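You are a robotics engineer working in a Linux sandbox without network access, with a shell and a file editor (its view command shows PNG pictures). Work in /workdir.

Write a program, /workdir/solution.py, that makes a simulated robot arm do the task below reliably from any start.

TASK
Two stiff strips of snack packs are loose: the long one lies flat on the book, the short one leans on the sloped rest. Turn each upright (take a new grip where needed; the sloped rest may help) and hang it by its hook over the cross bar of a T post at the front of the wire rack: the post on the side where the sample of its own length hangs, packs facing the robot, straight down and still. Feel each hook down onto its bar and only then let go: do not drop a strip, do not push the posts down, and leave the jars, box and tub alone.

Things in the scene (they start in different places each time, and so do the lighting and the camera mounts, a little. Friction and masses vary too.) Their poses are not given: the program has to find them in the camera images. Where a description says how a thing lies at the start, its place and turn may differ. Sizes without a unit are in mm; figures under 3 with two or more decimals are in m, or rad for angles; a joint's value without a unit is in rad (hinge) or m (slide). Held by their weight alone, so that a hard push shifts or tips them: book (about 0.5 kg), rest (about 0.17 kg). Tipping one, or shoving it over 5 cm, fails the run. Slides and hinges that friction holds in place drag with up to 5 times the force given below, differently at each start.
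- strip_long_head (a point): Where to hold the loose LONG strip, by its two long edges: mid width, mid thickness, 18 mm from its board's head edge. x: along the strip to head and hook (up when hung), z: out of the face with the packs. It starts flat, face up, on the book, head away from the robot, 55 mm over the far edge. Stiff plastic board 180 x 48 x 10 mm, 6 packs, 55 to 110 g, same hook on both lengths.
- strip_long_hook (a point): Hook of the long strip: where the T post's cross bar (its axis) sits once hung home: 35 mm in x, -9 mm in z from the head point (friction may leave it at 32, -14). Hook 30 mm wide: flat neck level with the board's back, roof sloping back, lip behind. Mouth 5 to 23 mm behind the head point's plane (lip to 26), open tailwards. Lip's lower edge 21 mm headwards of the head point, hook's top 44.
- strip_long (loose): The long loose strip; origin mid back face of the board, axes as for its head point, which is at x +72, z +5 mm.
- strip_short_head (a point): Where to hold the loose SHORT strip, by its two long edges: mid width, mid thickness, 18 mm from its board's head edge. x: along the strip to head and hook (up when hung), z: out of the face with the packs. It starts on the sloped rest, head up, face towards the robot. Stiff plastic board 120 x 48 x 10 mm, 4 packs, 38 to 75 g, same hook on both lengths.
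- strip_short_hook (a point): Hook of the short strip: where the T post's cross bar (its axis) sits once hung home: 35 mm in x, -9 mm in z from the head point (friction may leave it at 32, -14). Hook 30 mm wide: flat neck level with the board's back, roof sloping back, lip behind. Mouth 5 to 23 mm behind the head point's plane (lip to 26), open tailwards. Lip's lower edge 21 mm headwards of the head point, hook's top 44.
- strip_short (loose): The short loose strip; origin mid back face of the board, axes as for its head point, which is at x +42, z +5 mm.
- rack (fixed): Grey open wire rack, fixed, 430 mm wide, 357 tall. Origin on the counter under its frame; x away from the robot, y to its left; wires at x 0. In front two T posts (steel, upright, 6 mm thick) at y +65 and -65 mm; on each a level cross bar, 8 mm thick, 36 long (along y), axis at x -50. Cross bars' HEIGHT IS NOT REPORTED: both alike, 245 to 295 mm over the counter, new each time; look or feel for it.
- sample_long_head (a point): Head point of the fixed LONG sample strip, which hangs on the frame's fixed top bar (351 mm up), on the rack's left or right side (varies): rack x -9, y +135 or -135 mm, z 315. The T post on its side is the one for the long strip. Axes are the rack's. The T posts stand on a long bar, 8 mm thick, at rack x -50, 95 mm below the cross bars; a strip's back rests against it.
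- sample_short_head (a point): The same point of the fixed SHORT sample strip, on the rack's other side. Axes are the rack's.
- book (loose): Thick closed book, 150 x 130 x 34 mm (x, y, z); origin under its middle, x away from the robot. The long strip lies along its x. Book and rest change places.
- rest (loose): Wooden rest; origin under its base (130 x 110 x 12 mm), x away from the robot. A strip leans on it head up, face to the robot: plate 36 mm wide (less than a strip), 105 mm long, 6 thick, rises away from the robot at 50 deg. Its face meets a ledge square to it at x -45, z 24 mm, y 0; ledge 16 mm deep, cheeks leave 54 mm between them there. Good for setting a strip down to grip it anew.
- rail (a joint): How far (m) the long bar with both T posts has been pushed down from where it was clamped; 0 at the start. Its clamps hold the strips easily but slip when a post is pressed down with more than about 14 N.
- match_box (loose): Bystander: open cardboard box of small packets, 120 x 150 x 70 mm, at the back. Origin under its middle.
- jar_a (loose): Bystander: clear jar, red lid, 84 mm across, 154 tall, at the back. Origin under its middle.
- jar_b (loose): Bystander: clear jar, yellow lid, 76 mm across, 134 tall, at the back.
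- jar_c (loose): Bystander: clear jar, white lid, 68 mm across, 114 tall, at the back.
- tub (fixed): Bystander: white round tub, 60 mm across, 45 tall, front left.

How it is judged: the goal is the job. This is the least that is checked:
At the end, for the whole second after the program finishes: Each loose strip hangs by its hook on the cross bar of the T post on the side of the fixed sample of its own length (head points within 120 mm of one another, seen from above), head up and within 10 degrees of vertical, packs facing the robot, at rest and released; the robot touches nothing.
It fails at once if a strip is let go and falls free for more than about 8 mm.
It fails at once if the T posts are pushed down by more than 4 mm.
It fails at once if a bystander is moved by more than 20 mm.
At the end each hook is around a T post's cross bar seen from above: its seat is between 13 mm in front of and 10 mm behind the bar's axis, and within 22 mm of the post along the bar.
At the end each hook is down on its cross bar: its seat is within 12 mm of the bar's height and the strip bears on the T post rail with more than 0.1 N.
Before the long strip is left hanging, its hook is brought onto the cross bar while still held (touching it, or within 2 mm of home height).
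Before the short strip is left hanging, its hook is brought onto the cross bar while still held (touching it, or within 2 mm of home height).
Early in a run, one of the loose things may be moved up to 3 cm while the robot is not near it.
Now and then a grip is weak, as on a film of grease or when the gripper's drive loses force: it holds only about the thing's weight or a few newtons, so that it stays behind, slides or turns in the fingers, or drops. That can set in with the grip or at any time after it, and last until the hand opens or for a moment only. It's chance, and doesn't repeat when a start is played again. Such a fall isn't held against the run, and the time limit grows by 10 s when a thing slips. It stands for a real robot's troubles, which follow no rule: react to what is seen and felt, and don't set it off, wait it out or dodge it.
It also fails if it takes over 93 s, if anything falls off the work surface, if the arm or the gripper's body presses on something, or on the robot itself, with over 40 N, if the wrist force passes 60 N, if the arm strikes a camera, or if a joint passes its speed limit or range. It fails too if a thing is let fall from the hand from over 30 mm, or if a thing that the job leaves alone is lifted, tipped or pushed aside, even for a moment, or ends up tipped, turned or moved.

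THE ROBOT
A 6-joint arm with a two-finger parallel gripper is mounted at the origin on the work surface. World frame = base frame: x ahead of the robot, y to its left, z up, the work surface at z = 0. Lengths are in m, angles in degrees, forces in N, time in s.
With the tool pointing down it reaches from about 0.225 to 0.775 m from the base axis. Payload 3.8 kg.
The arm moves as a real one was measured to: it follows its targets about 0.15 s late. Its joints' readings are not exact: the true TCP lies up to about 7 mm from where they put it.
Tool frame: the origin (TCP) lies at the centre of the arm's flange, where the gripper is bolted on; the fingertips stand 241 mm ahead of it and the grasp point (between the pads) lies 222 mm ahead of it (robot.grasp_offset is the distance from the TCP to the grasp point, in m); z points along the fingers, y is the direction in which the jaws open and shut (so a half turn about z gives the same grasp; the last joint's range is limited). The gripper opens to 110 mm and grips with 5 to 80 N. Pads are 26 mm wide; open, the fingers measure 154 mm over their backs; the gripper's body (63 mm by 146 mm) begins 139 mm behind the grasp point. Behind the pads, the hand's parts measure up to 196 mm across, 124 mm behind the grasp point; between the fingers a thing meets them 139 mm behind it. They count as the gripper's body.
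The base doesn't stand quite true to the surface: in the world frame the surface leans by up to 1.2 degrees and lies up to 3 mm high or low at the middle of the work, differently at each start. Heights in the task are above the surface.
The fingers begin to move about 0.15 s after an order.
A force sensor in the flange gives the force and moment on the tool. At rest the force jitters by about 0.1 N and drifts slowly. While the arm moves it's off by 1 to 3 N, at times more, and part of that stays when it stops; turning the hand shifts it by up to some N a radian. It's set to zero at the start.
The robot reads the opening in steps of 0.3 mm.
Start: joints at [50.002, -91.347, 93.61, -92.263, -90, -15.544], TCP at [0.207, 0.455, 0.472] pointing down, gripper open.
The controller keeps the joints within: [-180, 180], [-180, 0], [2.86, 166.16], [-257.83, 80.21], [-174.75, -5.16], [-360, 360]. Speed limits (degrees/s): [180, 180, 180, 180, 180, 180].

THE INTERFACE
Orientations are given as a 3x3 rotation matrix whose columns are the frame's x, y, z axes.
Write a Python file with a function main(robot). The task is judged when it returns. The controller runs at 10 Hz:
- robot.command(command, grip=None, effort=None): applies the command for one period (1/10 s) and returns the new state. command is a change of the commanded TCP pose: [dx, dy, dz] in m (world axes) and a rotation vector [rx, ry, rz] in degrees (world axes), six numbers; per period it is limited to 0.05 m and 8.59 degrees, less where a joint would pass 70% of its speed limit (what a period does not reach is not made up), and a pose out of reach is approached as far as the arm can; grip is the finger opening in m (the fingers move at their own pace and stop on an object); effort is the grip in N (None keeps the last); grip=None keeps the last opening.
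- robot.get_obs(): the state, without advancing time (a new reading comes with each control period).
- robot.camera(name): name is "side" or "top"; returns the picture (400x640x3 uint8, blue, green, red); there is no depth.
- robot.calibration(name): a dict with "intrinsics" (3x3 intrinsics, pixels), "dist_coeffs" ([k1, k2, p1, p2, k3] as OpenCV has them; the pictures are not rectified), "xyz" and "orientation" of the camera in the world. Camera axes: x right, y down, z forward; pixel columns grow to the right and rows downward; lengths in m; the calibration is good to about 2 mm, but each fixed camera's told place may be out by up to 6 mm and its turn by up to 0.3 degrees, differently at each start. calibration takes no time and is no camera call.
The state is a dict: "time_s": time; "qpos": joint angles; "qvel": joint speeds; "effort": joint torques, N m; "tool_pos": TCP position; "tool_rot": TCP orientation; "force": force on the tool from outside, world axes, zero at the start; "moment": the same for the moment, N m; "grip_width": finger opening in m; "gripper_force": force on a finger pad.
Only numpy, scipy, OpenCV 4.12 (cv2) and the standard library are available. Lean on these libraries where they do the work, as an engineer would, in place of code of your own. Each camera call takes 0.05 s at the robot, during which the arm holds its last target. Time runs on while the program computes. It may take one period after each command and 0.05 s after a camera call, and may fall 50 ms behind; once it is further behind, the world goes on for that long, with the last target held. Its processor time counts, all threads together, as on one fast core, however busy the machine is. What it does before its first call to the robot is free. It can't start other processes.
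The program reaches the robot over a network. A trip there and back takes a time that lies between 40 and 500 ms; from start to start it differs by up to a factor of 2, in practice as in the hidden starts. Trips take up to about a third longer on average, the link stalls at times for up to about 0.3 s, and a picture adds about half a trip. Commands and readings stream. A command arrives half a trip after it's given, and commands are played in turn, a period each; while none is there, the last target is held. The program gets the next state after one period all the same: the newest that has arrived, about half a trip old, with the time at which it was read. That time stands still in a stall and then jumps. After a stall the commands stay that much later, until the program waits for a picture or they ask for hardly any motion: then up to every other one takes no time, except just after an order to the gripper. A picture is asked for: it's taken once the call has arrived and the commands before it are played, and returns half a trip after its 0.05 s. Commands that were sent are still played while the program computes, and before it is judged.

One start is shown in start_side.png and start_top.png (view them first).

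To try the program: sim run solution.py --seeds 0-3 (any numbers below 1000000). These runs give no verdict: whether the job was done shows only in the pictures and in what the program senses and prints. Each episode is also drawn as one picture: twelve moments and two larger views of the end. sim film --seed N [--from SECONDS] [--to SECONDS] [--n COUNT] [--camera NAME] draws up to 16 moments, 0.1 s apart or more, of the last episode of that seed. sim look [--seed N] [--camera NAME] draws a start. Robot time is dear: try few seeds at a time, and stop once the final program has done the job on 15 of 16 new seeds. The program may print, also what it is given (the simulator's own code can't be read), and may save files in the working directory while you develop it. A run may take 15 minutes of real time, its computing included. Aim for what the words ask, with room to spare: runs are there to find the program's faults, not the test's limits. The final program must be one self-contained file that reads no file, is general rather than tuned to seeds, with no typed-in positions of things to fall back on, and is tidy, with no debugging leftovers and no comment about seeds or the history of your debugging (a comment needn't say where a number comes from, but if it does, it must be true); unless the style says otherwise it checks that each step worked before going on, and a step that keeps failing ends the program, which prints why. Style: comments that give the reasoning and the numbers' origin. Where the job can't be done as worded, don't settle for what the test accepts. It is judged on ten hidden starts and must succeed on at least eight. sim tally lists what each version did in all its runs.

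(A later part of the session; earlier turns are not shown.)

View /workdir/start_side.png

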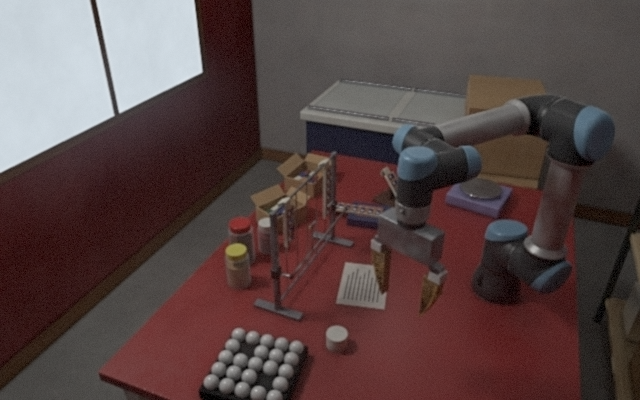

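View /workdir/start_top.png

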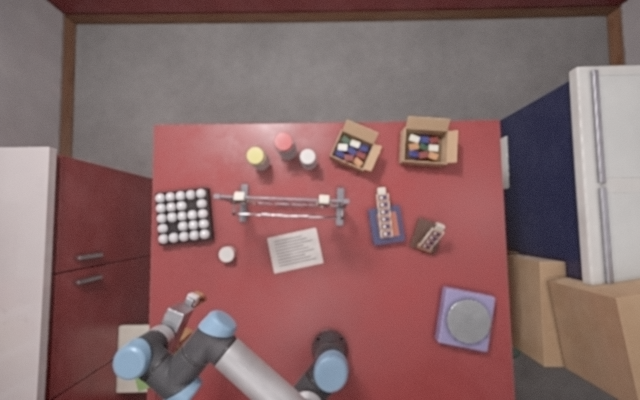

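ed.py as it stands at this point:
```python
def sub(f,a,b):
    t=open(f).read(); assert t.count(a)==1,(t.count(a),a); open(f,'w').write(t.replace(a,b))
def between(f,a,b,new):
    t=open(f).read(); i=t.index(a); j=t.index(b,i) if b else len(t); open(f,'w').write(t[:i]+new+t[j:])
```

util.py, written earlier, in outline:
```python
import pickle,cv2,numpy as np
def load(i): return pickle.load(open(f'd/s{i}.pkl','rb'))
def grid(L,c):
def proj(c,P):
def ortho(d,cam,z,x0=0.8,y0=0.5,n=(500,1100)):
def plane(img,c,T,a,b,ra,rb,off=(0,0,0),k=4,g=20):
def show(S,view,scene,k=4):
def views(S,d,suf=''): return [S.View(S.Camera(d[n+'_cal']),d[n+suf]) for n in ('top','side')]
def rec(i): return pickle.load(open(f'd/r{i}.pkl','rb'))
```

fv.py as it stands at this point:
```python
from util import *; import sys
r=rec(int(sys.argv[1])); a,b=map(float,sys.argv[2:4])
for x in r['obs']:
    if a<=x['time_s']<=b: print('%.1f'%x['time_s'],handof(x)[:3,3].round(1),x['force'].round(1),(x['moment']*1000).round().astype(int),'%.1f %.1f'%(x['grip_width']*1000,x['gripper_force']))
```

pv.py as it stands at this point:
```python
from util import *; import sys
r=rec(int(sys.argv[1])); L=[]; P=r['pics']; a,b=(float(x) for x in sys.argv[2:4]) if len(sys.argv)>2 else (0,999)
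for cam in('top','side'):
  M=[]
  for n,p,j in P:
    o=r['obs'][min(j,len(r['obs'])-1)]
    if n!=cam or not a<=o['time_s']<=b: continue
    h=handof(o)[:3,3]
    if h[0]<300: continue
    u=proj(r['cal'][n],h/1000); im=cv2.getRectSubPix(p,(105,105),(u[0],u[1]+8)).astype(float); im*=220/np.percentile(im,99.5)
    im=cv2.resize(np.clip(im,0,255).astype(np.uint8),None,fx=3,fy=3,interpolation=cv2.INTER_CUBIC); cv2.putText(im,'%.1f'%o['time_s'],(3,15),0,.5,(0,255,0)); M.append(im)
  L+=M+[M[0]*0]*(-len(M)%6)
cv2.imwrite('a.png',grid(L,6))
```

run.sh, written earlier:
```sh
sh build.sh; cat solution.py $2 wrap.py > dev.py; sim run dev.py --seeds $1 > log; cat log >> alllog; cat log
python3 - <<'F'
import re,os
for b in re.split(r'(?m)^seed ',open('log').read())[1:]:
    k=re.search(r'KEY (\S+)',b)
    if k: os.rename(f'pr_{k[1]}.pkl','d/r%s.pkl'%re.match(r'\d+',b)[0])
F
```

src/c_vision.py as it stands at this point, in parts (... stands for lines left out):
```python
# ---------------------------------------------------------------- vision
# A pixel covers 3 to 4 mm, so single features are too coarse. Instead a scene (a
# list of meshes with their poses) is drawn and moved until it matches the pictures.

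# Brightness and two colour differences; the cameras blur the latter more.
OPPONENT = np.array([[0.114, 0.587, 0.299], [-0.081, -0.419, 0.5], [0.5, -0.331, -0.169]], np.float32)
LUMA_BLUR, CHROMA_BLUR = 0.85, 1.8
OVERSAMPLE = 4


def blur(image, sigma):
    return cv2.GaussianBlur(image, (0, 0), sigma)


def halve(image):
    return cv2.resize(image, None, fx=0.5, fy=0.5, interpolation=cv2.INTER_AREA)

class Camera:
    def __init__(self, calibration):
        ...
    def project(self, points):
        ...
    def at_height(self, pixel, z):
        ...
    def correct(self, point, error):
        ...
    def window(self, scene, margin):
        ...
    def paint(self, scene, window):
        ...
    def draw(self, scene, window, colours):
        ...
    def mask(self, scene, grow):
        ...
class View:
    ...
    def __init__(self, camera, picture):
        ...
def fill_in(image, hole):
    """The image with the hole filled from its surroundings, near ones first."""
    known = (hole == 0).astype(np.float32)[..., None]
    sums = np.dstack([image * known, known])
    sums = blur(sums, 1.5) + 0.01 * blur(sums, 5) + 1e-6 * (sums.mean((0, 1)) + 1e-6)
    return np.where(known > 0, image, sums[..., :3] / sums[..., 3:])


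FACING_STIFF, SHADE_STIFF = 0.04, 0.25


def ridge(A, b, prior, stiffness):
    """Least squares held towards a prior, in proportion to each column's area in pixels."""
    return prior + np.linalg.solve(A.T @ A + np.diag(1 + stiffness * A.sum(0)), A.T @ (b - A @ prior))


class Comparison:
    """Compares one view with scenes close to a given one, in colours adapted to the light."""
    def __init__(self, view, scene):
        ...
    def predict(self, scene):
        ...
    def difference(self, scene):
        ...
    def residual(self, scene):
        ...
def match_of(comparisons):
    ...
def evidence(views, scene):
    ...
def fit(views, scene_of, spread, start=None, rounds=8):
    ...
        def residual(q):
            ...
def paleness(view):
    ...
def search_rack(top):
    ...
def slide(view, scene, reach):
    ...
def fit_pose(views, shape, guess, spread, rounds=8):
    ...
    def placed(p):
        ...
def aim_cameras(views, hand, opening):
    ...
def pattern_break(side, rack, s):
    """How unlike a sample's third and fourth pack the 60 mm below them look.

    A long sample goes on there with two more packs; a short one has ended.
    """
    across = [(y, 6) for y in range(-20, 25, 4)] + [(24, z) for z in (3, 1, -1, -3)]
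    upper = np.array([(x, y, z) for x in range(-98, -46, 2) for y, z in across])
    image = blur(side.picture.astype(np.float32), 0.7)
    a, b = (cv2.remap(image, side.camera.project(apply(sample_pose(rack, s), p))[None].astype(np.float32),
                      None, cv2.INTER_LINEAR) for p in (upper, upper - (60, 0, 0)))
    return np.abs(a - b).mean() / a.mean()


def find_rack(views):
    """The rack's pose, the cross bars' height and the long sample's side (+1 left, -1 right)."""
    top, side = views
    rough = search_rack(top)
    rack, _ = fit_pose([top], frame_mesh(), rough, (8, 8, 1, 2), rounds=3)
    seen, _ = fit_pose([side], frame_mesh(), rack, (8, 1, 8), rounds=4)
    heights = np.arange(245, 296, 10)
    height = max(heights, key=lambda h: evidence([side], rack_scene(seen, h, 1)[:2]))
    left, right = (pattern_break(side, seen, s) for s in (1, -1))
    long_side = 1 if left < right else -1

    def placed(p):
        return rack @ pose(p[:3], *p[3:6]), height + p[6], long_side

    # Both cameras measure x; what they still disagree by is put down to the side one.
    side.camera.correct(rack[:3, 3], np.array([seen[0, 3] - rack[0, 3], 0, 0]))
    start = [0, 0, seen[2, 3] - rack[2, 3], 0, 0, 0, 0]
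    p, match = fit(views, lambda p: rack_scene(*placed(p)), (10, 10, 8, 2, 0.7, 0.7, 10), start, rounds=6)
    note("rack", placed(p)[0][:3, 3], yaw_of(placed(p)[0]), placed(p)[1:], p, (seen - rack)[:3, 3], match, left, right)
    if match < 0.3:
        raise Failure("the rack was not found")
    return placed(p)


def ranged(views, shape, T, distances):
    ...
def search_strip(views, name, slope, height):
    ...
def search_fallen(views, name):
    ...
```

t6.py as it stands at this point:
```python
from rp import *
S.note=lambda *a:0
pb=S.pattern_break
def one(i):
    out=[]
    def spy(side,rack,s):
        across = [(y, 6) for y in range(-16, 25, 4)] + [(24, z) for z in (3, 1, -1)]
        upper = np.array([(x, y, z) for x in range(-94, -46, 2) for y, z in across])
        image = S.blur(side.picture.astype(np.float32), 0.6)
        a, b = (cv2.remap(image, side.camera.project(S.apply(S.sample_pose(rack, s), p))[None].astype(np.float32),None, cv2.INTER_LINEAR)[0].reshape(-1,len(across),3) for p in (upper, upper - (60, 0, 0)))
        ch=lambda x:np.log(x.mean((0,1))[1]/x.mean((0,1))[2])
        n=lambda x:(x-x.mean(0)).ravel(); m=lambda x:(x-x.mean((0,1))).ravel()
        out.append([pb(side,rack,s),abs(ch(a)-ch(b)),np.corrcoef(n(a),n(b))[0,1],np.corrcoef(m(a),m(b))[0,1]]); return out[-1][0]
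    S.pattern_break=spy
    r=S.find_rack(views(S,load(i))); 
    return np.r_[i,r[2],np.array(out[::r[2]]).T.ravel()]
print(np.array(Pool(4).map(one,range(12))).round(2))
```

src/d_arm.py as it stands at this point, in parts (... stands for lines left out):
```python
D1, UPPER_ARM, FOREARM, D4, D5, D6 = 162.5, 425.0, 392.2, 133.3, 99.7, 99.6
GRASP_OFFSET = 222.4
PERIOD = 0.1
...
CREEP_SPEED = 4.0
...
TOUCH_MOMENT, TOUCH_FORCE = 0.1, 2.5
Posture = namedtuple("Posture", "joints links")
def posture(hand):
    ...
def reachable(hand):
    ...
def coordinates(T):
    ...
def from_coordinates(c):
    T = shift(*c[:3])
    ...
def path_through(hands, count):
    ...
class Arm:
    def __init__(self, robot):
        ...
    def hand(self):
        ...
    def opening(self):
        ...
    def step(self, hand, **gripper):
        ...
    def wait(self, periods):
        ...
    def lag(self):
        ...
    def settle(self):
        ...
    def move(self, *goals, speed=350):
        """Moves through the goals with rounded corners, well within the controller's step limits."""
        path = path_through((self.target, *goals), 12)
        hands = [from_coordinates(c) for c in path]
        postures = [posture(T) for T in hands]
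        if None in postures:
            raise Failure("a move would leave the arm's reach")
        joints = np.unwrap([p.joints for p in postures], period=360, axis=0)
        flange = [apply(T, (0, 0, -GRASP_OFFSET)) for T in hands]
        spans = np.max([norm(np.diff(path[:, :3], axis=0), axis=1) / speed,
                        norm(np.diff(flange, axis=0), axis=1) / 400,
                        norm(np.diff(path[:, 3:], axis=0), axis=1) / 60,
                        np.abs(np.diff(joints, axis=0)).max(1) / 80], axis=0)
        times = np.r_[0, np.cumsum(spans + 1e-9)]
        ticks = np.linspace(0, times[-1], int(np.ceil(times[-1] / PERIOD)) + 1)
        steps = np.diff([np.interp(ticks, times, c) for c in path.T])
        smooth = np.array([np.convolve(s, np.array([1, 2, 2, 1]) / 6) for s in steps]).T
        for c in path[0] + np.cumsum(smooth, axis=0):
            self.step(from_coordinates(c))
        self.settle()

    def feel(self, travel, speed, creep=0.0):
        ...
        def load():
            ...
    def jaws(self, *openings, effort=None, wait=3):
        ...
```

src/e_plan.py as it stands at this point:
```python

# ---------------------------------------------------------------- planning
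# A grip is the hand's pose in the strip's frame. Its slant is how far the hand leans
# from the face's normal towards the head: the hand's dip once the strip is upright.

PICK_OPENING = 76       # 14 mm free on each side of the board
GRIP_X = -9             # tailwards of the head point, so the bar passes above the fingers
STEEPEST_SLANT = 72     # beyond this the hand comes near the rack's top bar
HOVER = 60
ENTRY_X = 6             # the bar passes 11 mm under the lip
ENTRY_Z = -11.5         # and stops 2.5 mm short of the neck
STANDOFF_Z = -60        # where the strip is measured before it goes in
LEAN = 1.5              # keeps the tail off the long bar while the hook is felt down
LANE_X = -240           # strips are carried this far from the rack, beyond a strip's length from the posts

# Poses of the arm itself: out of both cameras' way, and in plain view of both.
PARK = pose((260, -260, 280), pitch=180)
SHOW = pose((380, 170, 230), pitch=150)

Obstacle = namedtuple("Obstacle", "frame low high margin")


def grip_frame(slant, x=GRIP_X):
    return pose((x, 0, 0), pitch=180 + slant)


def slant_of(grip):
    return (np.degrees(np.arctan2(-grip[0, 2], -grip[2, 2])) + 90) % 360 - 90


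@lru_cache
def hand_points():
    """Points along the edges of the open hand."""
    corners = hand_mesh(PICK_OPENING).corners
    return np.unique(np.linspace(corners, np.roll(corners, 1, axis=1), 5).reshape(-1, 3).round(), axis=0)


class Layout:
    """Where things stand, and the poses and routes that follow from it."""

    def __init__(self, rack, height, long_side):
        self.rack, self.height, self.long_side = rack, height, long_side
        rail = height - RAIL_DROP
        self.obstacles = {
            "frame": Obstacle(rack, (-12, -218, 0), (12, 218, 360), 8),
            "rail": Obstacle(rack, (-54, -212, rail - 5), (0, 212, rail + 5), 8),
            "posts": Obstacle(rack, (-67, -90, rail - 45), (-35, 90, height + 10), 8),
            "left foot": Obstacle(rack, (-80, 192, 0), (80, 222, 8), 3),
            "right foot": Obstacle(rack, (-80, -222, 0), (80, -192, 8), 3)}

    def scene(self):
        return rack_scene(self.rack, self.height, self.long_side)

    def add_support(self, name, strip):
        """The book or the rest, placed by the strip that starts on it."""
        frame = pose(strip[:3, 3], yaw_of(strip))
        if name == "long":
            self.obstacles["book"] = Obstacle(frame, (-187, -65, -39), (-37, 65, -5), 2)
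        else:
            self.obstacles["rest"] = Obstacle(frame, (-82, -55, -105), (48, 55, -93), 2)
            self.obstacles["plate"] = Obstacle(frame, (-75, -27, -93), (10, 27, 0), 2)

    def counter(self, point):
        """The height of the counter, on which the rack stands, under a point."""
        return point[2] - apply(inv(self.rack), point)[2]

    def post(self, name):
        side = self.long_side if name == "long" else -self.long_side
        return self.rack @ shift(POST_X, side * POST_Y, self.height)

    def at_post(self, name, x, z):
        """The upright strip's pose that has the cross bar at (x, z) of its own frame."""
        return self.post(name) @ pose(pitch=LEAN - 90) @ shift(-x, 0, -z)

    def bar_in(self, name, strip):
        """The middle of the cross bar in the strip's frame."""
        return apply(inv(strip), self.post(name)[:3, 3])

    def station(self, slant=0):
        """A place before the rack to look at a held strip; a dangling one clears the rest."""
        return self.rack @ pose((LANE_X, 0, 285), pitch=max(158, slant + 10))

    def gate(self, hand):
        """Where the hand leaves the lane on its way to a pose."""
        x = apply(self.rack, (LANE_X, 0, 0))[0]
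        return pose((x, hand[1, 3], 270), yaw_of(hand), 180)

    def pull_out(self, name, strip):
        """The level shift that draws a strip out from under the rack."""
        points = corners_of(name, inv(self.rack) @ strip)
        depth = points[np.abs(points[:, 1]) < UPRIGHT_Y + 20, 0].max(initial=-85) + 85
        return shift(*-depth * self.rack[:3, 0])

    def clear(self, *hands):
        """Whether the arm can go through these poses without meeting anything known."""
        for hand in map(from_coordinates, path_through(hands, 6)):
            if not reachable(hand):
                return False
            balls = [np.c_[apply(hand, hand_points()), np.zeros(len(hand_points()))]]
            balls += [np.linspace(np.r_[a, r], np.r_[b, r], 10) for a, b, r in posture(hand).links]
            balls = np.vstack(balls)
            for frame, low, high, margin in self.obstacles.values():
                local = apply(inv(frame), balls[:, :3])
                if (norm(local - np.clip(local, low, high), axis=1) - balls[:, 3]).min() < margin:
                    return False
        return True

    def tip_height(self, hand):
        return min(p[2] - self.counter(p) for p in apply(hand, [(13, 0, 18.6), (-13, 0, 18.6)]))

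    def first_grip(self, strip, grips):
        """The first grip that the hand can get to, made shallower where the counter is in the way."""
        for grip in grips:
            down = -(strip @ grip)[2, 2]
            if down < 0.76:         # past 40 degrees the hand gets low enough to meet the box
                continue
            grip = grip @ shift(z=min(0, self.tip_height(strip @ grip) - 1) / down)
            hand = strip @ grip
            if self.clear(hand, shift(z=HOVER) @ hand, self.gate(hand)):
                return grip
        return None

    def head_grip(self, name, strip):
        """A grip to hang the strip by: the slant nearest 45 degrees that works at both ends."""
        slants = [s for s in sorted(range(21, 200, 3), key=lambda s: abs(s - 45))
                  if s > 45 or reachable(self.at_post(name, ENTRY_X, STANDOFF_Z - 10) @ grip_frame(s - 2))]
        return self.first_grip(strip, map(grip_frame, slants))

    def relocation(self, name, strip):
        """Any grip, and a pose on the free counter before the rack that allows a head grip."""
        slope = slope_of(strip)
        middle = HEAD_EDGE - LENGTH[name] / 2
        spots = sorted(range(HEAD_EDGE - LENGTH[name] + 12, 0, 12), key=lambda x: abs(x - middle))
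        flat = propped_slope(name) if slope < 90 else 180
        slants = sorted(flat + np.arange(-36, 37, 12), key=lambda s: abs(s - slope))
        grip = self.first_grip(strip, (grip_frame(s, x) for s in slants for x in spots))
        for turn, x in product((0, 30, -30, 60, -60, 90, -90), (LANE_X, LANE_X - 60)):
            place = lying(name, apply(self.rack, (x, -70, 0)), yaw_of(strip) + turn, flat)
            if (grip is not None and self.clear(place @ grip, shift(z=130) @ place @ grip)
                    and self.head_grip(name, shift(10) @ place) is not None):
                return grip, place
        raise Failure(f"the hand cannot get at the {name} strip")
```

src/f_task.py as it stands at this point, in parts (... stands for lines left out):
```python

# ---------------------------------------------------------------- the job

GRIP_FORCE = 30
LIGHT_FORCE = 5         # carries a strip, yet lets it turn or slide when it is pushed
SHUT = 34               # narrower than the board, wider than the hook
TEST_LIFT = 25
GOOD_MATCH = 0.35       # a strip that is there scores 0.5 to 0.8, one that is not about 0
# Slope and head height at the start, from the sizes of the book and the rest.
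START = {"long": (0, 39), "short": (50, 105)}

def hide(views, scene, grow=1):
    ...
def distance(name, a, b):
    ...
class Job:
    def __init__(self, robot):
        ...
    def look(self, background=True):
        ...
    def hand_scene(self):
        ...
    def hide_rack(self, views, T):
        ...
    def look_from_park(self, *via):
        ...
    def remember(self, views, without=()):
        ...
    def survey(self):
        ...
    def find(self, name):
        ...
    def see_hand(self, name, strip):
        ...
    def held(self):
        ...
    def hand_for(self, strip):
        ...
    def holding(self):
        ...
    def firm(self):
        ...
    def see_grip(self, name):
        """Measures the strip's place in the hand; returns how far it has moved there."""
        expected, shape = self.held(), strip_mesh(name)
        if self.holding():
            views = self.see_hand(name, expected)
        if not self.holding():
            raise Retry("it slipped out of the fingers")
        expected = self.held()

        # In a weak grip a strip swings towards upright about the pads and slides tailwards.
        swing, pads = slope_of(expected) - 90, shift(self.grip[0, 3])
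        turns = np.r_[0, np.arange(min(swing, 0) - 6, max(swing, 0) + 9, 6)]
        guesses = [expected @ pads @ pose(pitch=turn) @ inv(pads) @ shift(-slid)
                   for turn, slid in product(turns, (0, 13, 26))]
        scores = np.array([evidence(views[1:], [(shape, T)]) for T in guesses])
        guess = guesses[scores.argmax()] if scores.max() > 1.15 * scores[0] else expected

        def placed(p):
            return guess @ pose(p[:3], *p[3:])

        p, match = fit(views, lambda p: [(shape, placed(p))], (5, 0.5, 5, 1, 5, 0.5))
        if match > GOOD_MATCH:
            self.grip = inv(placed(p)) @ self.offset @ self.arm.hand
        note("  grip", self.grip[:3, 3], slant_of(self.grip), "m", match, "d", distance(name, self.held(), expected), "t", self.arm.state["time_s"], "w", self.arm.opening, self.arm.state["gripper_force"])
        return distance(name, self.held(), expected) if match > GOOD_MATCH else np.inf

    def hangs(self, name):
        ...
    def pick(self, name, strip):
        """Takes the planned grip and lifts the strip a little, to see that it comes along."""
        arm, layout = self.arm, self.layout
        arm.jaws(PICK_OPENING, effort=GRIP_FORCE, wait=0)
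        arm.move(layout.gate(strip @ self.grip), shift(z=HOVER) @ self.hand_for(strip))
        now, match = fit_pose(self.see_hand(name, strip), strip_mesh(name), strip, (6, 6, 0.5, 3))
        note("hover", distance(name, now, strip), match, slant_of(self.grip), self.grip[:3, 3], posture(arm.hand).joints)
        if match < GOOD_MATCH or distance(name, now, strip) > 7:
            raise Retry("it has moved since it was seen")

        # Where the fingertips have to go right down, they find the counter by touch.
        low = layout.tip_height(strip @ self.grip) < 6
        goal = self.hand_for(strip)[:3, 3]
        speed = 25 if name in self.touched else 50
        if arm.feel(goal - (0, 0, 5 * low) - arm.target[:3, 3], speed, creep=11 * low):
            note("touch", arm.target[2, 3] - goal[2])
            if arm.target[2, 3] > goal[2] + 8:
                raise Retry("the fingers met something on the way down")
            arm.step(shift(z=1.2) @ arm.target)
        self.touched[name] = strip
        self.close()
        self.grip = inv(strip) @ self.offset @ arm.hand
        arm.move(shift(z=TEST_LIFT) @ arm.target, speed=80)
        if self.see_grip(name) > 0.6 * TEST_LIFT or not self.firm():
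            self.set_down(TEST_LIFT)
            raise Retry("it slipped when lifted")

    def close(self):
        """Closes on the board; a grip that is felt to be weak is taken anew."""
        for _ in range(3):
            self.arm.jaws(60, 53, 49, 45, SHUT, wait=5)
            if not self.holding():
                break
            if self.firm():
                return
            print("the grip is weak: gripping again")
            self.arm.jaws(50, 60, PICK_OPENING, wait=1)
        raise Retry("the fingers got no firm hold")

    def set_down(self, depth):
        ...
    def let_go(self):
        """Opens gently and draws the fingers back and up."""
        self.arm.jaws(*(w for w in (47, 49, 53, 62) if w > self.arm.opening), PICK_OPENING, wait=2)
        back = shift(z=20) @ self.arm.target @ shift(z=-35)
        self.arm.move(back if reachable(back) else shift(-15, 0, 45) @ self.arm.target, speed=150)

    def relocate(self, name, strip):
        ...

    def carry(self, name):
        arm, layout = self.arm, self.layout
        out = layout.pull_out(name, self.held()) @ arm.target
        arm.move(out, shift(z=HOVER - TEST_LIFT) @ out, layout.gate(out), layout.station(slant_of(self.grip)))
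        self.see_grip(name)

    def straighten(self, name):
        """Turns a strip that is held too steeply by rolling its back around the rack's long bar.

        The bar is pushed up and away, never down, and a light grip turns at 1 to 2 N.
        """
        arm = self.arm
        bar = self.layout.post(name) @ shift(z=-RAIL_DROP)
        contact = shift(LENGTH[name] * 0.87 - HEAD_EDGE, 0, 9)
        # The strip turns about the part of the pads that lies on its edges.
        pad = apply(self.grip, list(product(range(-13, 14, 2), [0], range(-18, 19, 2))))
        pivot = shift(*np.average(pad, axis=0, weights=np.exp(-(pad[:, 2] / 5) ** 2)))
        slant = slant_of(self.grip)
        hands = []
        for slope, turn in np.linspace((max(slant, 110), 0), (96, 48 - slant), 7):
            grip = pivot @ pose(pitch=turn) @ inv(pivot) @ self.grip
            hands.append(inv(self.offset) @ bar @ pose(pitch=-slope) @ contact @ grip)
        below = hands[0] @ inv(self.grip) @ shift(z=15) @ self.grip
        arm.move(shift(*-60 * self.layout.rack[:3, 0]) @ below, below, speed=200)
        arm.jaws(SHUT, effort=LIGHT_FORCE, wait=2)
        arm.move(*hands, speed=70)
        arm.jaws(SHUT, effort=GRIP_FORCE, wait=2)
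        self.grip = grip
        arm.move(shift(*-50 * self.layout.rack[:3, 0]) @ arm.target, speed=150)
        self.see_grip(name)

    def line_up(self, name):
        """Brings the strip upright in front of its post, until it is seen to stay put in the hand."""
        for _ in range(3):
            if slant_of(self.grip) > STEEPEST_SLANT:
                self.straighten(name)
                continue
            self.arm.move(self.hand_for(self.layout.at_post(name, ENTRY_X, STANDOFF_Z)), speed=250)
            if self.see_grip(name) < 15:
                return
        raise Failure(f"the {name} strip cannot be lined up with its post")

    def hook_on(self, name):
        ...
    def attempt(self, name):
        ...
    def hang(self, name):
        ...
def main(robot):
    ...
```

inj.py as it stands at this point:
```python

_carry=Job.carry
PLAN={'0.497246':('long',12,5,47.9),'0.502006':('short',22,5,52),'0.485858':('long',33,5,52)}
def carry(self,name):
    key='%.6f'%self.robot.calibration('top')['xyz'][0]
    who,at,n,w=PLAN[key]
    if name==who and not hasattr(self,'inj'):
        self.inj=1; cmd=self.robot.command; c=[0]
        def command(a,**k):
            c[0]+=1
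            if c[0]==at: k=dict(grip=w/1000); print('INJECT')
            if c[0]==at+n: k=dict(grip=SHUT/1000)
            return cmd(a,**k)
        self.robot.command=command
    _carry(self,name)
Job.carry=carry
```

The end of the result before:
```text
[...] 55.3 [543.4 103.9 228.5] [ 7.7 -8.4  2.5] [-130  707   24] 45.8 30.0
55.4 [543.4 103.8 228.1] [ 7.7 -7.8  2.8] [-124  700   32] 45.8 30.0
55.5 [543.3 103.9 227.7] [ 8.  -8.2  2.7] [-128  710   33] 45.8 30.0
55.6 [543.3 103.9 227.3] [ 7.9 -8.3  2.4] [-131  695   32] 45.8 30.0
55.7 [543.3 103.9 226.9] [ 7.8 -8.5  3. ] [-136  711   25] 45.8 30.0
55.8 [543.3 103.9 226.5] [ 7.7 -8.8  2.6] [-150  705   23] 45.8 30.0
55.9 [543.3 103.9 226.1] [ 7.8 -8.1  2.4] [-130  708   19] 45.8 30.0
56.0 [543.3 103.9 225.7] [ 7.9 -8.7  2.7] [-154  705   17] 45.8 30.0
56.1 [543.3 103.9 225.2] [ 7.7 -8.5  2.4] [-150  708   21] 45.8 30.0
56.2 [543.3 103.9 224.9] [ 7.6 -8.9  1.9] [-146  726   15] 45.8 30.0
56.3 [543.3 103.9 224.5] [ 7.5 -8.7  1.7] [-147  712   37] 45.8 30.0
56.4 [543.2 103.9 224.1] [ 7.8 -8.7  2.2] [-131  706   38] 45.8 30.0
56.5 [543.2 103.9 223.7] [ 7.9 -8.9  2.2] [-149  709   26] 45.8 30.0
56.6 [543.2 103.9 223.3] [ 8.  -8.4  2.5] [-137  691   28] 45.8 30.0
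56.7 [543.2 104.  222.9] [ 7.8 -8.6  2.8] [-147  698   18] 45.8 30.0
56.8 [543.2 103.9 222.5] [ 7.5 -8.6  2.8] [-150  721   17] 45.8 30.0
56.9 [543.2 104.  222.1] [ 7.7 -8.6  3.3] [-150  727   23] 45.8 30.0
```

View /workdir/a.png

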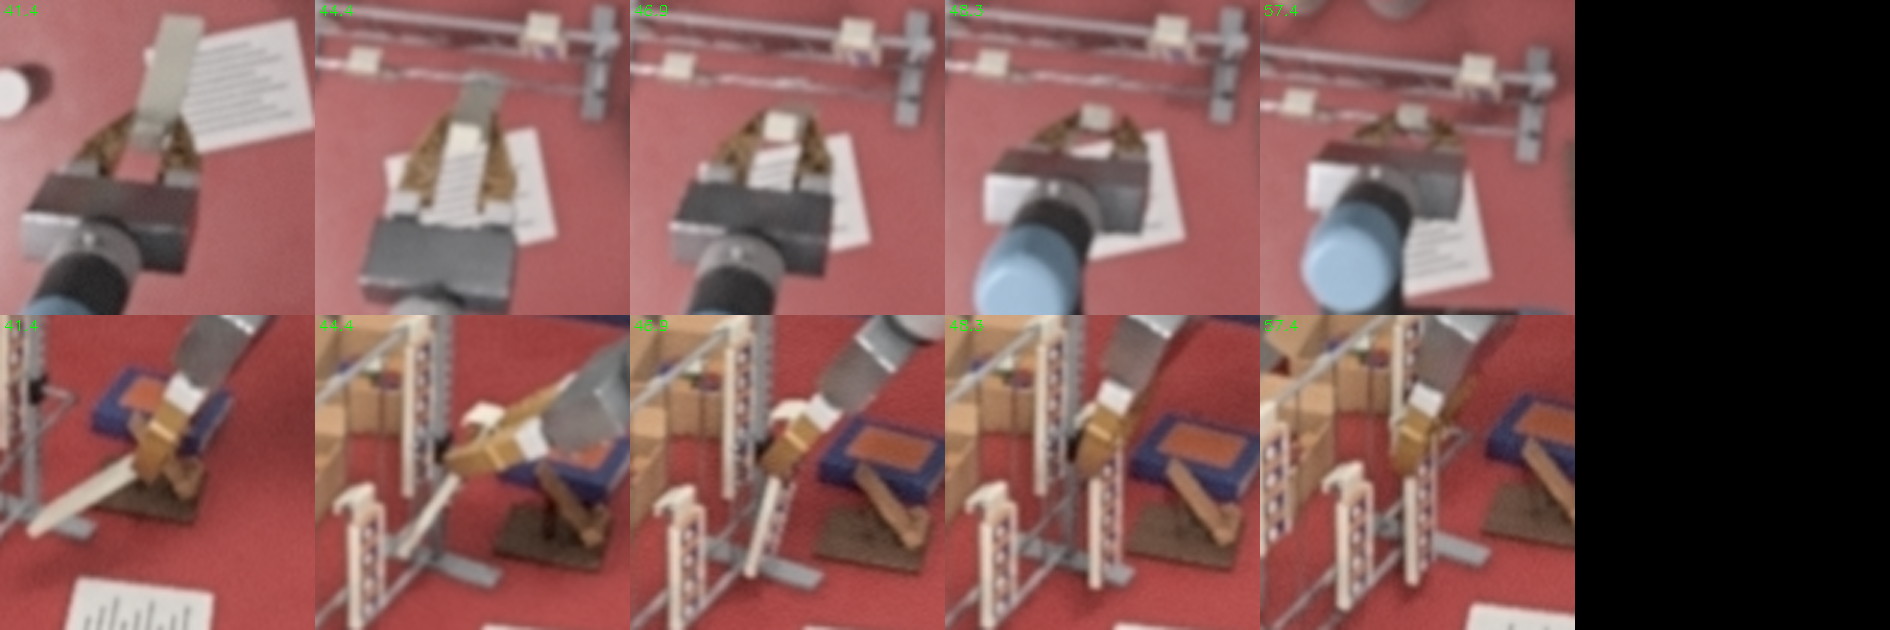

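```bash
cd /workdir; python3 - <<'E'
from ed import *
f='src/c_vision.py'
between(f,"    across = [(y, 6)","def find_rack",'''    across = [(y, 6) for y in range(-16, 25, 4)] + [(24, z) for z in (3, 1, -1)]
    upper = np.array([(x, y, z) for x in range(-94, -46, 2) for y, z in across])
    image = blur(side.picture.astype(np.float32), 0.6)
    a, b = (cv2.remap(image, side.camera.project(apply(sample_pose(rack, s), p))[None].astype(np.float32),
                      None, cv2.INTER_LINEAR)[0] for p in (upper, upper - (60, 0, 0)))
    _, green, red = np.log(a.mean(0) / b.mean(0))
    likeness = np.corrcoef((a - a.mean(0)).ravel(), (b - b.mean(0)).ravel())[0, 1]
    # Brightness, hue and pattern together, as a jar or glare can mimic any one of them.
    return np.abs(a - b).mean() / a.mean() + abs(green - red) + 0.3 * (1 - likeness)


''')
sub(f,"FACING_STIFF, SHADE_STIFF = 0.04, 0.25\n\n\n","")
sub(f,"OVERSAMPLE = 4\n","OVERSAMPLE = 4\n# Light varies freely from face to face; colours on one face keep most of their pattern.\nFACING_STIFF, SHADE_STIFF = 0.04, 0.2\n")
f='src/d_arm.py'
sub(f,"axis=1) / 60","axis=1) / 72"); sub(f,"max(1) / 80","max(1) / 95")
f='src/e_plan.py'
sub(f,"STEEPEST_SLANT = 72     # beyond this the hand comes near the rack's top bar","BEST_SLANT = 45\nSTEEPEST_SLANT = 75     # beyond this the bar's push gives too little moment to be felt early")
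sub(f,"abs(s - 45))\n                  if s > 45 or","abs(s - BEST_SLANT))\n                  if s > BEST_SLANT or")
sub(f,"the slant nearest 45 degrees that works at both ends","the best slant that works for both picking and hanging")
sub(f,"        return self.first_grip(strip, map(grip_frame, slants))","        # A strip that has to be turned in the fingers creeps out as it turns, so it is gripped lower.\n        return self.first_grip(strip, (grip_frame(s, GRIP_X - 12 * (s > STEEPEST_SLANT)) for s in slants))")
sub(f,"@lru_cache\ndef hand_points",'''def turned(grip, slant):
    """The grip once the strip has turned to a slant, about the part of the pads on its edges."""
    pad = apply(grip, list(product(range(-13, 14, 2), [0], range(-18, 19, 2))))
    pivot = shift(*np.average(pad, axis=0, weights=np.exp(-(pad[:, 2] / 5) ** 2)))
    return pivot @ pose(pitch=slant - slant_of(grip)) @ inv(pivot) @ grip


@lru_cache
def hand_points''')
f='src/f_task.py'
between(f,"        expected = self.held()\n\n","        def placed",'''        expected, hand = self.held(), self.offset @ self.arm.hand

        def likeliest(grips):
            """The first grip, unless another is clearly better."""
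            scores = np.array([evidence(views[1:], [(shape, hand @ inv(g))]) for g in grips])
            return grips[scores.argmax() if scores.max() > 1.15 * scores[0] else 0]

        # In a weak grip a strip swings about the pads and slides along its length.
        guess = likeliest([self.grip] + [turned(self.grip, s) for s in range(10, 200, 6)])
        guess = likeliest([turned(shift(slid) @ guess, slant_of(guess) + turn)
                           for slid, turn in product((0, -12, 12, 24), (0, -4, 4))])

''')
sub(f,"return guess @ pose(p[:3]","return hand @ inv(guess) @ pose(p[:3]")
sub(f,"inv(placed(p)) @ self.offset @ self.arm.hand","inv(placed(p)) @ hand")
sub(f,"returns how far it has moved there.","returns how far it has moved (inf if unseen).")
between(f,"        arm.move(out, shift(z=HOVER - TEST","    def straighten",'''        arm.move(out, shift(z=HOVER - TEST_LIFT) @ out, layout.gate(out), layout.station(slant_of(self.grip)))
        self.confirm_grip(name)

''')
sub(f,"    def hangs",'''    def confirm_grip(self, name):
        """As see_grip, but insists: a strip that is not seen must not go near the posts."""
        moved = self.see_grip(name)
        if moved == np.inf:
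            self.arm.move(shift(-10, 25, 15) @ self.arm.target)     # another background
            moved = self.see_grip(name)
        if moved == np.inf:
            raise Failure(f"the {name} strip cannot be made out in the hand")
        return moved

    def hangs''')
between(f,"        # The strip turns about the part","            hands.append",'''        slant = slant_of(self.grip)
        hands = []
        for slope, new_slant in np.linspace((max(slant, 110), slant), (96, BEST_SLANT), 7):
            grip = turned(self.grip, new_slant)
''')
sub(f,"speed=150)\n        self.see_grip(name)","speed=150)\n        self.confirm_grip(name)")
between(f,"        for _ in range(3):\n            if slant_of","        raise Failure(f\"the {name} strip cannot be lined",'''        if not self.firm() and BEST_SLANT < slant_of(self.grip) < 85:
            self.grip = turned(self.grip, BEST_SLANT)       # it dangles, and stays upright as the hand turns
        for _ in range(4):
            if slant_of(self.grip) > STEEPEST_SLANT:
                self.straighten(name)
                continue
            self.arm.move(self.hand_for(self.layout.at_post(name, ENTRY_X, STANDOFF_Z)), speed=250)
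            if self.confirm_grip(name) < 15:
                return
''')
sub(f,"LIGHT_FORCE = 5 ","LIGHT_FORCE = 7 ")
sub(f,"a light grip turns at 1 to 2 N","a light grip turns at a few newtons")
sub(f,"speed = 25 if name in self.touched else 50","speed = 30 if name in self.touched else 50")
sub(f,"creep=11 * low","creep=9 * low")
sub('inj.py',"'0.502006':('short',22,5,52),'0.485858':('long',33,5,52)","'0.476426':('long',14,4,54),'0.496513':('short',10,4,54),'0.489729':('short',12,95,47.8)")
E
python3 - <<'E'
from util import *
L=[]
for i in range(10):
    r=rec(i); P=[p for n,p,j in r['pics'] if n=='top']
    T=[k for k in range(len(P)) if abs(handof(r['obs'][r['pics'][2*k][2]-1])[0,3]-260)<3]
    L.append(cv2.resize(np.hstack([np.clip(128+P[k][110:280,330:480].astype(int)-P[0][110:280,330:480],0,255).astype(np.uint8) for k in T[:3]]),None,fx=1.3,fy=1.3))
cv2.imwrite('b.png',grid(L,3))
E
sh run.sh 0,3,4,5 inj.py | grep -v -E " hand \[|cands|aim|hover"
```

View /workdir/b.png

```text
seed 0: ran (63.8 s, 4.32 s of it while the program computed)
  peaks (forces smoothed over 0.04 s; joint_speed as a share of its limit): {'wrist_N': 2.97, 'joint_speed': 0.5}
  printed:
        rack [613.38 165.37  -0.94] -6.67 [274.53  -1.  ] [-0.64 -1.08 -0.64  0.23  0.2   0.6  -0.47] [-3.41 -2.04 -1.7 ] 0.71 0.99 0.19
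        found short [ 493.41 -143.12   97.5 ] 3.13 49.43 -0.03 0.78 t 4.34
          grip [-12.01   0.39  -3.61] 45.33 m 0.62 d 4.7 t 12.47 w 45.83 29.99
          grip [-12.12   0.44  -2.5 ] 45.17 m 0.78 d 1.16 t 15.21 w 45.83 29.99
          grip [-11.82   0.24  -3.1 ] 45.18 m 0.74 d 0.71 t 17.09 w 45.83 29.99
        felt True [ 32.88   0.04 -11.46] 24.06
          grip [-12.23   0.02  -3.71] 45.34 m 0.69 d 0.79 t 24.06 w 45.83 29.99
        seen 32.71 -0.37 -11.69
        HANGS short [-1.15 -0.75 -0.1 ] 89.8 0.77 t 28.0
    short strip: hung
        found long [ 621.39 -308.93   29.32] -2.47 0.13 -0.01 0.82 t 30.65
          grip [-6.54  0.14 -1.89] 36.47 m 0.7 d 3.2 t 37.62 w 45.83 29.96
    INJECT
          grip [2.12 0.05 0.9 ] 105.16 m 0.82 d 182.77 t 41.48 w 45.83 30.0
          grip [ 3.62 -0.18  3.01] 44.54 m 0.81 d 3.35 t 47.86 w 45.83 30.0
          grip [ 3.29 -0.2   3.54] 44.56 m 0.81 d 0.89 t 49.32 w 45.83 30.0
        felt True [ 32.67   0.05 -11.45] 57.38
          grip [ 2.46 -0.21  2.71] 44.62 m 0.7 d 1.83 t 57.38 w 45.83 30.0
        seen 33.59 -0.25 -10.83
        HANGS long [-0.55  0.01  0.03] 89.53 0.75 t 62.22
    long strip: hung
    KEY 0.497246
seed 3: ran (74.22 s, 5.19 s of it while the program computed)
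  peaks (forces smoothed over 0.04 s; joint_speed as a share of its limit): {'wrist_N': 2.73, 'joint_speed': 0.52}
  printed:
        rack [656.73 167.03  -5.96] 1.17 [267.64  -1.  ] [ 5.55 -1.4  -5.17  0.   -1.02  0.3   2.64] [ 0.17 -0.68 -4.6 ] 0.64 1.27 0.1
        found short [ 456.88 -426.62   94.39] -0.33 50.78 0.01 0.75 t 4.49
          grip [-9.54  0.27 -2.78] 44.72 m 0.66 d 3.28 t 12.79 w 45.83 29.98
          grip [-7.45  0.49 -0.24] 46.0 m 0.79 d 5.15 t 16.21 w 45.83 29.98
          grip [-8.07  0.67 -0.72] 45.63 m 0.72 d 1.3 t 18.04 w 45.83 29.98
        felt True [ 32.49   0.02 -11.48] 25.22
          grip [-7.28  1.   -0.61] 45.54 m 0.67 d 1.48 t 25.22 w 45.83 29.98
        seen 33.58 -0.34 -10.59
        HANGS short [-0.64  0.12  0.01] 91.73 0.61 t 28.93
    short strip: hung
        found long [ 578.09 -245.67   29.08] -18.9 1.02 -0.0 0.73 t 31.44
          grip [-7.83  0.15 -1.4 ] 39.73 m 0.73 d 1.99 t 38.4 w 45.83 30.0
    INJECT
    long strip: it slipped out of the fingers
        still 0.28
        found long [492.1   17.75  10.64] 24.1 7.64 -0.02 0.76 t 46.02
        touch 0.51
          grip [-7.6  -0.04  0.74] 20.94 m 0.75 d 4.01 t 56.33 w 45.83 29.99
          grip [-6.4   0.34  1.27] 21.92 m 0.72 d 4.19 t 58.72 w 45.83 29.99
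          grip [-8.06  0.34  1.89] 21.49 m 0.73 d 1.82 t 61.01 w 45.83 29.99
        felt True [ 32.39   0.01 -11.48] 68.28
          grip [-8.27  0.54  2.48] 21.1 m 0.68 d 0.88 t 68.28 w 45.83 29.99
        seen 32.46 -0.23 -10.0
        HANGS long [-1.65  1.07 -0.42] 90.9 0.71 t 72.51
    long strip: hung
    KEY 0.476426
seed 4: ran (82.83 s, 5.73 s of it while the program computed)
  peaks (forces smoothed over 0.04 s; joint_speed as a share of its limit): {'wrist_N': 9.53, 'joint_speed': 0.49}
  printed:
        rack [591.79 214.36  -3.89] -5.87 [282.11   1.  ] [-2.47 -0.39 -3.72  0.28  0.66 -0.28 -2.89] [-0.41 -1.4  -4.46] 0.67 0.18 0.94
        found short [ 462.74 -314.28  102.85] -5.42 50.02 -0.06 0.7 t 4.33
          grip [-10.05   0.09  -3.94] 48.45 m 0.65 d 4.59 t 12.68 w 45.83 29.97
    INJECT
    short strip: it slipped out of the fingers
        still 0.3
        found short [371.61 -40.1    4.88] -158.52 180.61 0.07 0.87 t 20.17
        touch 14.2
    short strip: the fingers met something on the way down
        still -3.61
        found short [371.93 -40.28   5.09] -158.86 181.1 0.05 0.87 t 32.49
        touch 8.73
    short strip: the fingers met something on the way down
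        still -3.6
        found short [371.83 -40.19   4.85] -158.61 180.78 0.08 0.88 t 45.11
        touch 5.88
    short strip: the fingers got no firm hold
        still 0.88
        found short [377.12 -52.58   3.89] -161.77 181.29 0.08 0.88 t 58.96
        touch 4.51
          grip [-19.42  -0.14 -20.68] 169.56 m 0.86 d 3.02 t 67.87 w 44.15 29.97
          grip [-19.44  -0.08 -18.38] 170.96 m 0.74 d 4.35 t 71.8 w 44.15 29.97
    short strip: it slipped out of the fingers
        HANGS short [2.49 1.13 2.25] 90.55 0.21 t 81.17
    Stopped: the short strip is not hanging after five tries
    KEY 0.496513
seed 5: ran (32.41 s, 3.49 s of it while the program computed)
  peaks (forces smoothed over 0.04 s; joint_speed as a share of its limit): {'wrist_N': 2.24, 'joint_speed': 0.51}
  printed:
        rack [616.64 220.26  -2.78] -3.11 [264.41  -1.  ] [ 1.79 -0.23 -2.5   0.31 -0.1   0.9  -0.59] [-2.42 -1.55 -0.18] 0.65 1.1 0.12
        found short [ 502.62 -139.22   92.72] 0.6 50.65 -0.0 0.81 t 4.36
          grip [-12.68   0.27  -3.76] 43.47 m 0.75 d 7.23 t 12.42 w 45.83 30.0
    INJECT
          grip [-12.92   0.09  -4.22] 45.07 m 0.75 d 2.1 t 15.26 w 47.85 1.37
          grip [-10.65  -0.45  -3.5 ] 44.92 m 0.74 d 2.46 t 17.21 w 47.85 1.37
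        felt True [ 32.89   0.   -11.49] 24.17
          grip [-10.65  -0.58  -3.36] 44.17 m 0.73 d 1.08 t 24.17 w 47.85 1.37
        seen 32.96 -0.37 -10.77
        HANGS short [-3.06  2.51 -1.12] 92.99 -3.67 t 27.5
        still 0.38
        found short [ 489.19 -133.66   75.42] -130.5 119.21 -0.1 0.51 t 30.03
    Stopped: the hand cannot get at the short strip
    KEY 0.489729
seed 0 drawn, picture: /workdir/pics/film_35_0.png
seed 3 drawn, picture: /workdir/pics/film_35_3.png
seed 4 drawn, picture: /workdir/pics/film_35_4.png
seed 5 drawn, picture: /workdir/pics/film_35_5.png
4 run
```

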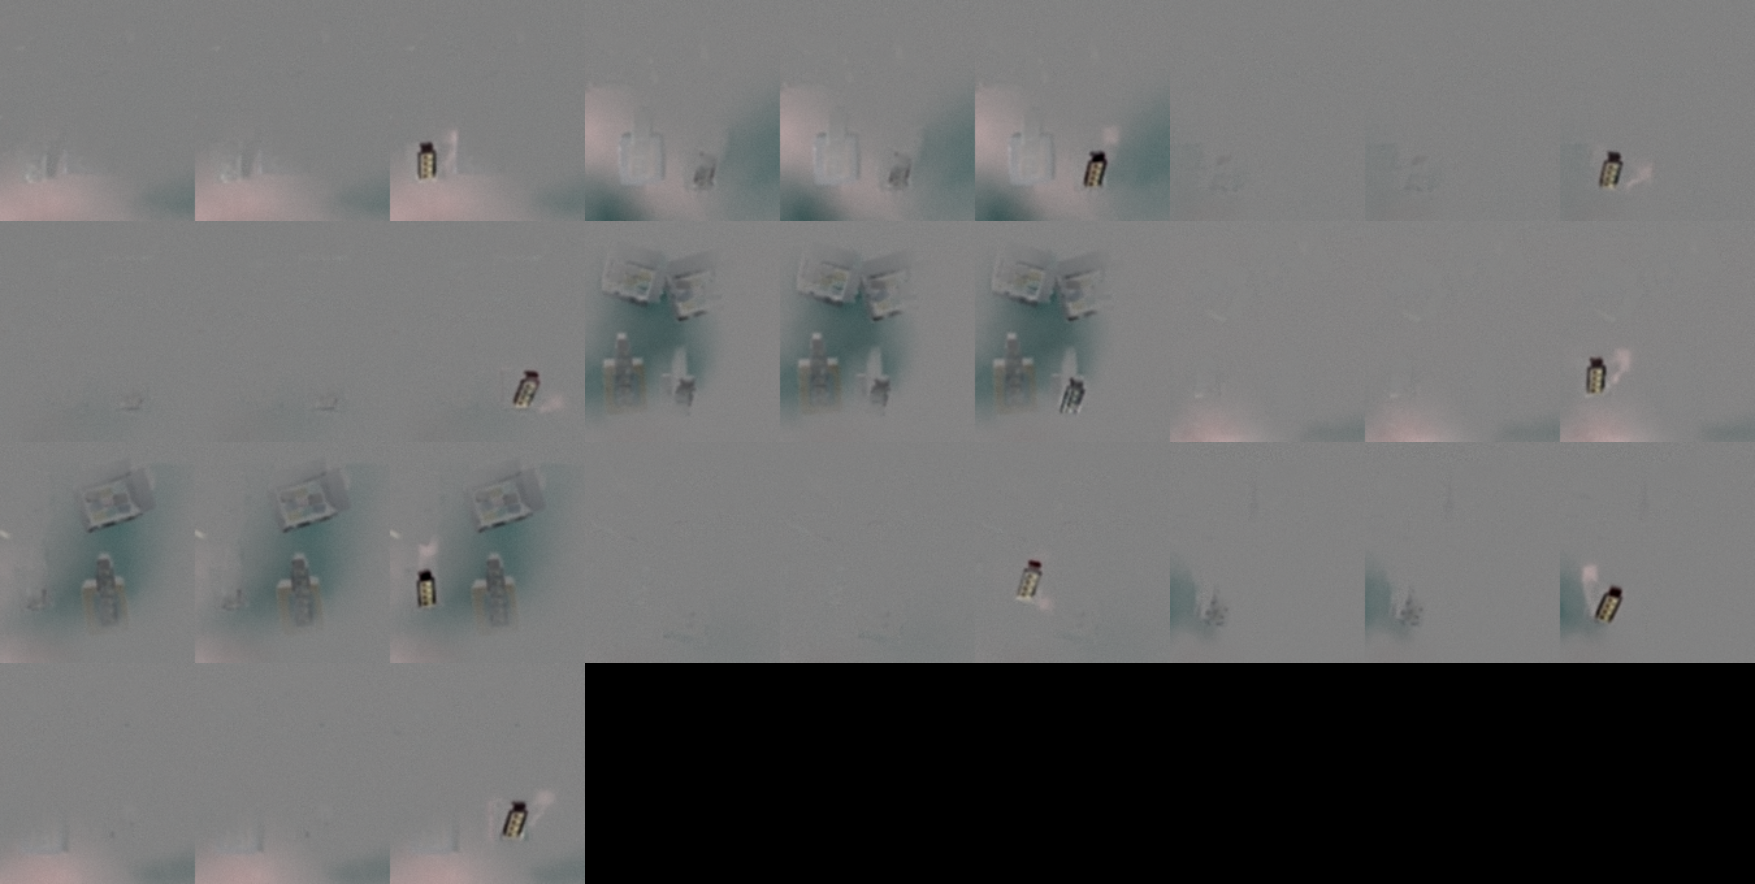

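```bash
cd /workdir; python3 fv.py 5 24.1 25.8 | cut -c1-6,60-; sed -n '/^seed 4/,/^seed 5/p' log | grep -E "hand \[|hover|touch|found"; python3 fv.py 4 27.3 29.6; python3 pv.py 4 21 80
```

View /workdir/a.png

```text
24.2 [47.9 1.4
24.6 [47.9 1.4
24.7 [47.9 0.7
24.8 [48.9 0.1
24.9 [53.2 0.0
25.0 [60.3 0.0
25.1 [45.8 30.0
25.2 [45.8 30.0
25.3 [45.8 30.0
25.4 [45.8 30.0
25.5 [45.8 30.0
25.6 [45.8 30.0
25.7 [45.8 30.0
25.8 [45.8 30.0
        found short [ 462.74 -314.28  102.85] -5.42 50.02 -0.06 0.7 t 4.33
          hand [ 1.21 -0.19  0.6 ] 0.7
        hover 1.62 0.72 45.0 [-9.  0.  0.] [ -48.9   -85.91  103.87 -114.12  -89.2   -43.6 ]
          hand [ 2.54 -1.64 -0.22] 0.69
        found short [371.61 -40.1    4.88] -158.52 180.61 0.07 0.87 t 20.17
          hand [ 2.68 -0.5  -0.37] 0.6
        hover 0.38 0.89 162.0 [-15.28   0.   -17.6 ] [ -15.61  -93.39  120.28 -104.13 -104.23  145.17]
        touch 14.2
        found short [371.93 -40.28   5.09] -158.86 181.1 0.05 0.87 t 32.49
          hand [ 3.51  0.52 -0.04] 0.59
        hover 0.76 0.88 165.0 [-16.47   0.   -16.92] [ -17.63  -95.23  121.76 -105.66 -102.33  142.83]
        touch 8.73
        found short [371.83 -40.19   4.85] -158.61 180.78 0.08 0.88 t 45.11
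          hand [ 3.56  0.41 -0.  ] 0.57
        hover 0.9 0.89 165.0 [-16.39   0.   -17.2 ] [ -17.14  -95.93  122.7  -106.86 -103.05  143.21]
        touch 5.88
        found short [377.12 -52.58   3.89] -161.77 181.29 0.08 0.88 t 58.96
          hand [ 3.31 -0.83 -0.07] 0.67
        hover 0.44 0.89 171.0 [-18.29   0.   -17.13] [ -21.31  -99.48  126.13 -111.69 -100.23  141.34]
        touch 4.51
          hand [ 2.49  0.57 -0.48] 0.62
          hand [1.29 1.13 0.89] 0.72
27.4 [354.1 -43.7  34.8] [8.3 2.8 0.1] [ 524 -351  -74] 75.8 1.0
27.5 [354.4 -43.6  36.4] [ 9.3  2.4 -1.2] [ 569 -755   38] 76.2 0.3
27.6 [354.4 -43.6  37. ] [ 9.6  2.4 -1.1] [ 572 -852   71] 76.2 0.2
27.7 [354.4 -43.6  37.1] [ 9.6  2.4 -1.1] [ 568 -882   67] 76.2 0.1
27.8 [354.4 -43.6  37.2] [10.   2.3 -1.5] [ 579 -897   75] 76.2 0.1
27.9 [354.4 -43.6  37.1] [ 9.6  2.5 -1.2] [ 566 -895  105] 76.2 0.1
28.0 [354.4 -43.6  37.2] [ 9.6  2.1 -1.4] [ 577 -898   86] 76.2 0.1
28.1 [354.4 -43.6  37.2] [ 9.5  2.6 -1.5] [ 569 -908   86] 76.2 0.1
28.2 [354.5 -43.5  38. ] [ 9.7  2.6 -2.4] [ 574 -969  119] 76.2 0.0
28.3 [355.2 -43.   42. ] [10.   2.1 -2.1] [  583 -1006   115] 76.2 0.0
28.4 [356.6 -42.1  49.7] [ 9.9  1.9 -1.3] [ 576 -982  103] 76.2 0.0
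28.5 [358.6 -41.   59.7] [ 9.9  1.8 -2.1] [ 566 -999  126] 76.2 0.0
28.6 [361.  -39.5  72.4] [10.   3.4 -1.4] [ 571 -968  113] 76.2 0.0
28.7 [362.7 -38.4  81.8] [ 9.8  1.8 -0. ] [ 566 -978  116] 76.2 0.0
28.8 [363.7 -37.8  87.3] [10.5  2.8 -1.5] [ 576 -974  103] 76.2 0.0
28.9 [364.  -37.5  89.5] [ 9.5  2.5 -1.3] [ 563 -969  104] 76.2 0.0
29.0 [364.  -37.4  90.1] [ 9.3  2.8 -1.5] [ 590 -962  105] 76.2 0.0
29.1 [363.9 -37.4  90.2] [10.   3.  -2.1] [  619 -1020    94] 76.2 0.0
29.2 [363.7 -37.3  92.7] [ 9.7  2.8 -2.8] [  655 -1092    97] 76.2 0.0
29.3 [363.1 -37.2 102. ] [10.6  1.7 -2.9] [  638 -1085   116] 76.2 0.0
29.4 [362.2 -37.3 121. ] [10.7  3.2 -1.9] [ 587 -968   95] 76.2 0.0
29.5 [361.1 -37.5 146. ] [11.2  3.  -1.8] [ 465 -844  109] 76.2 0.0
29.6 [359.4 -37.8 180.3] [ 9.4  2.2 -0.7] [ 351 -624  100] 76.2 0.0
```

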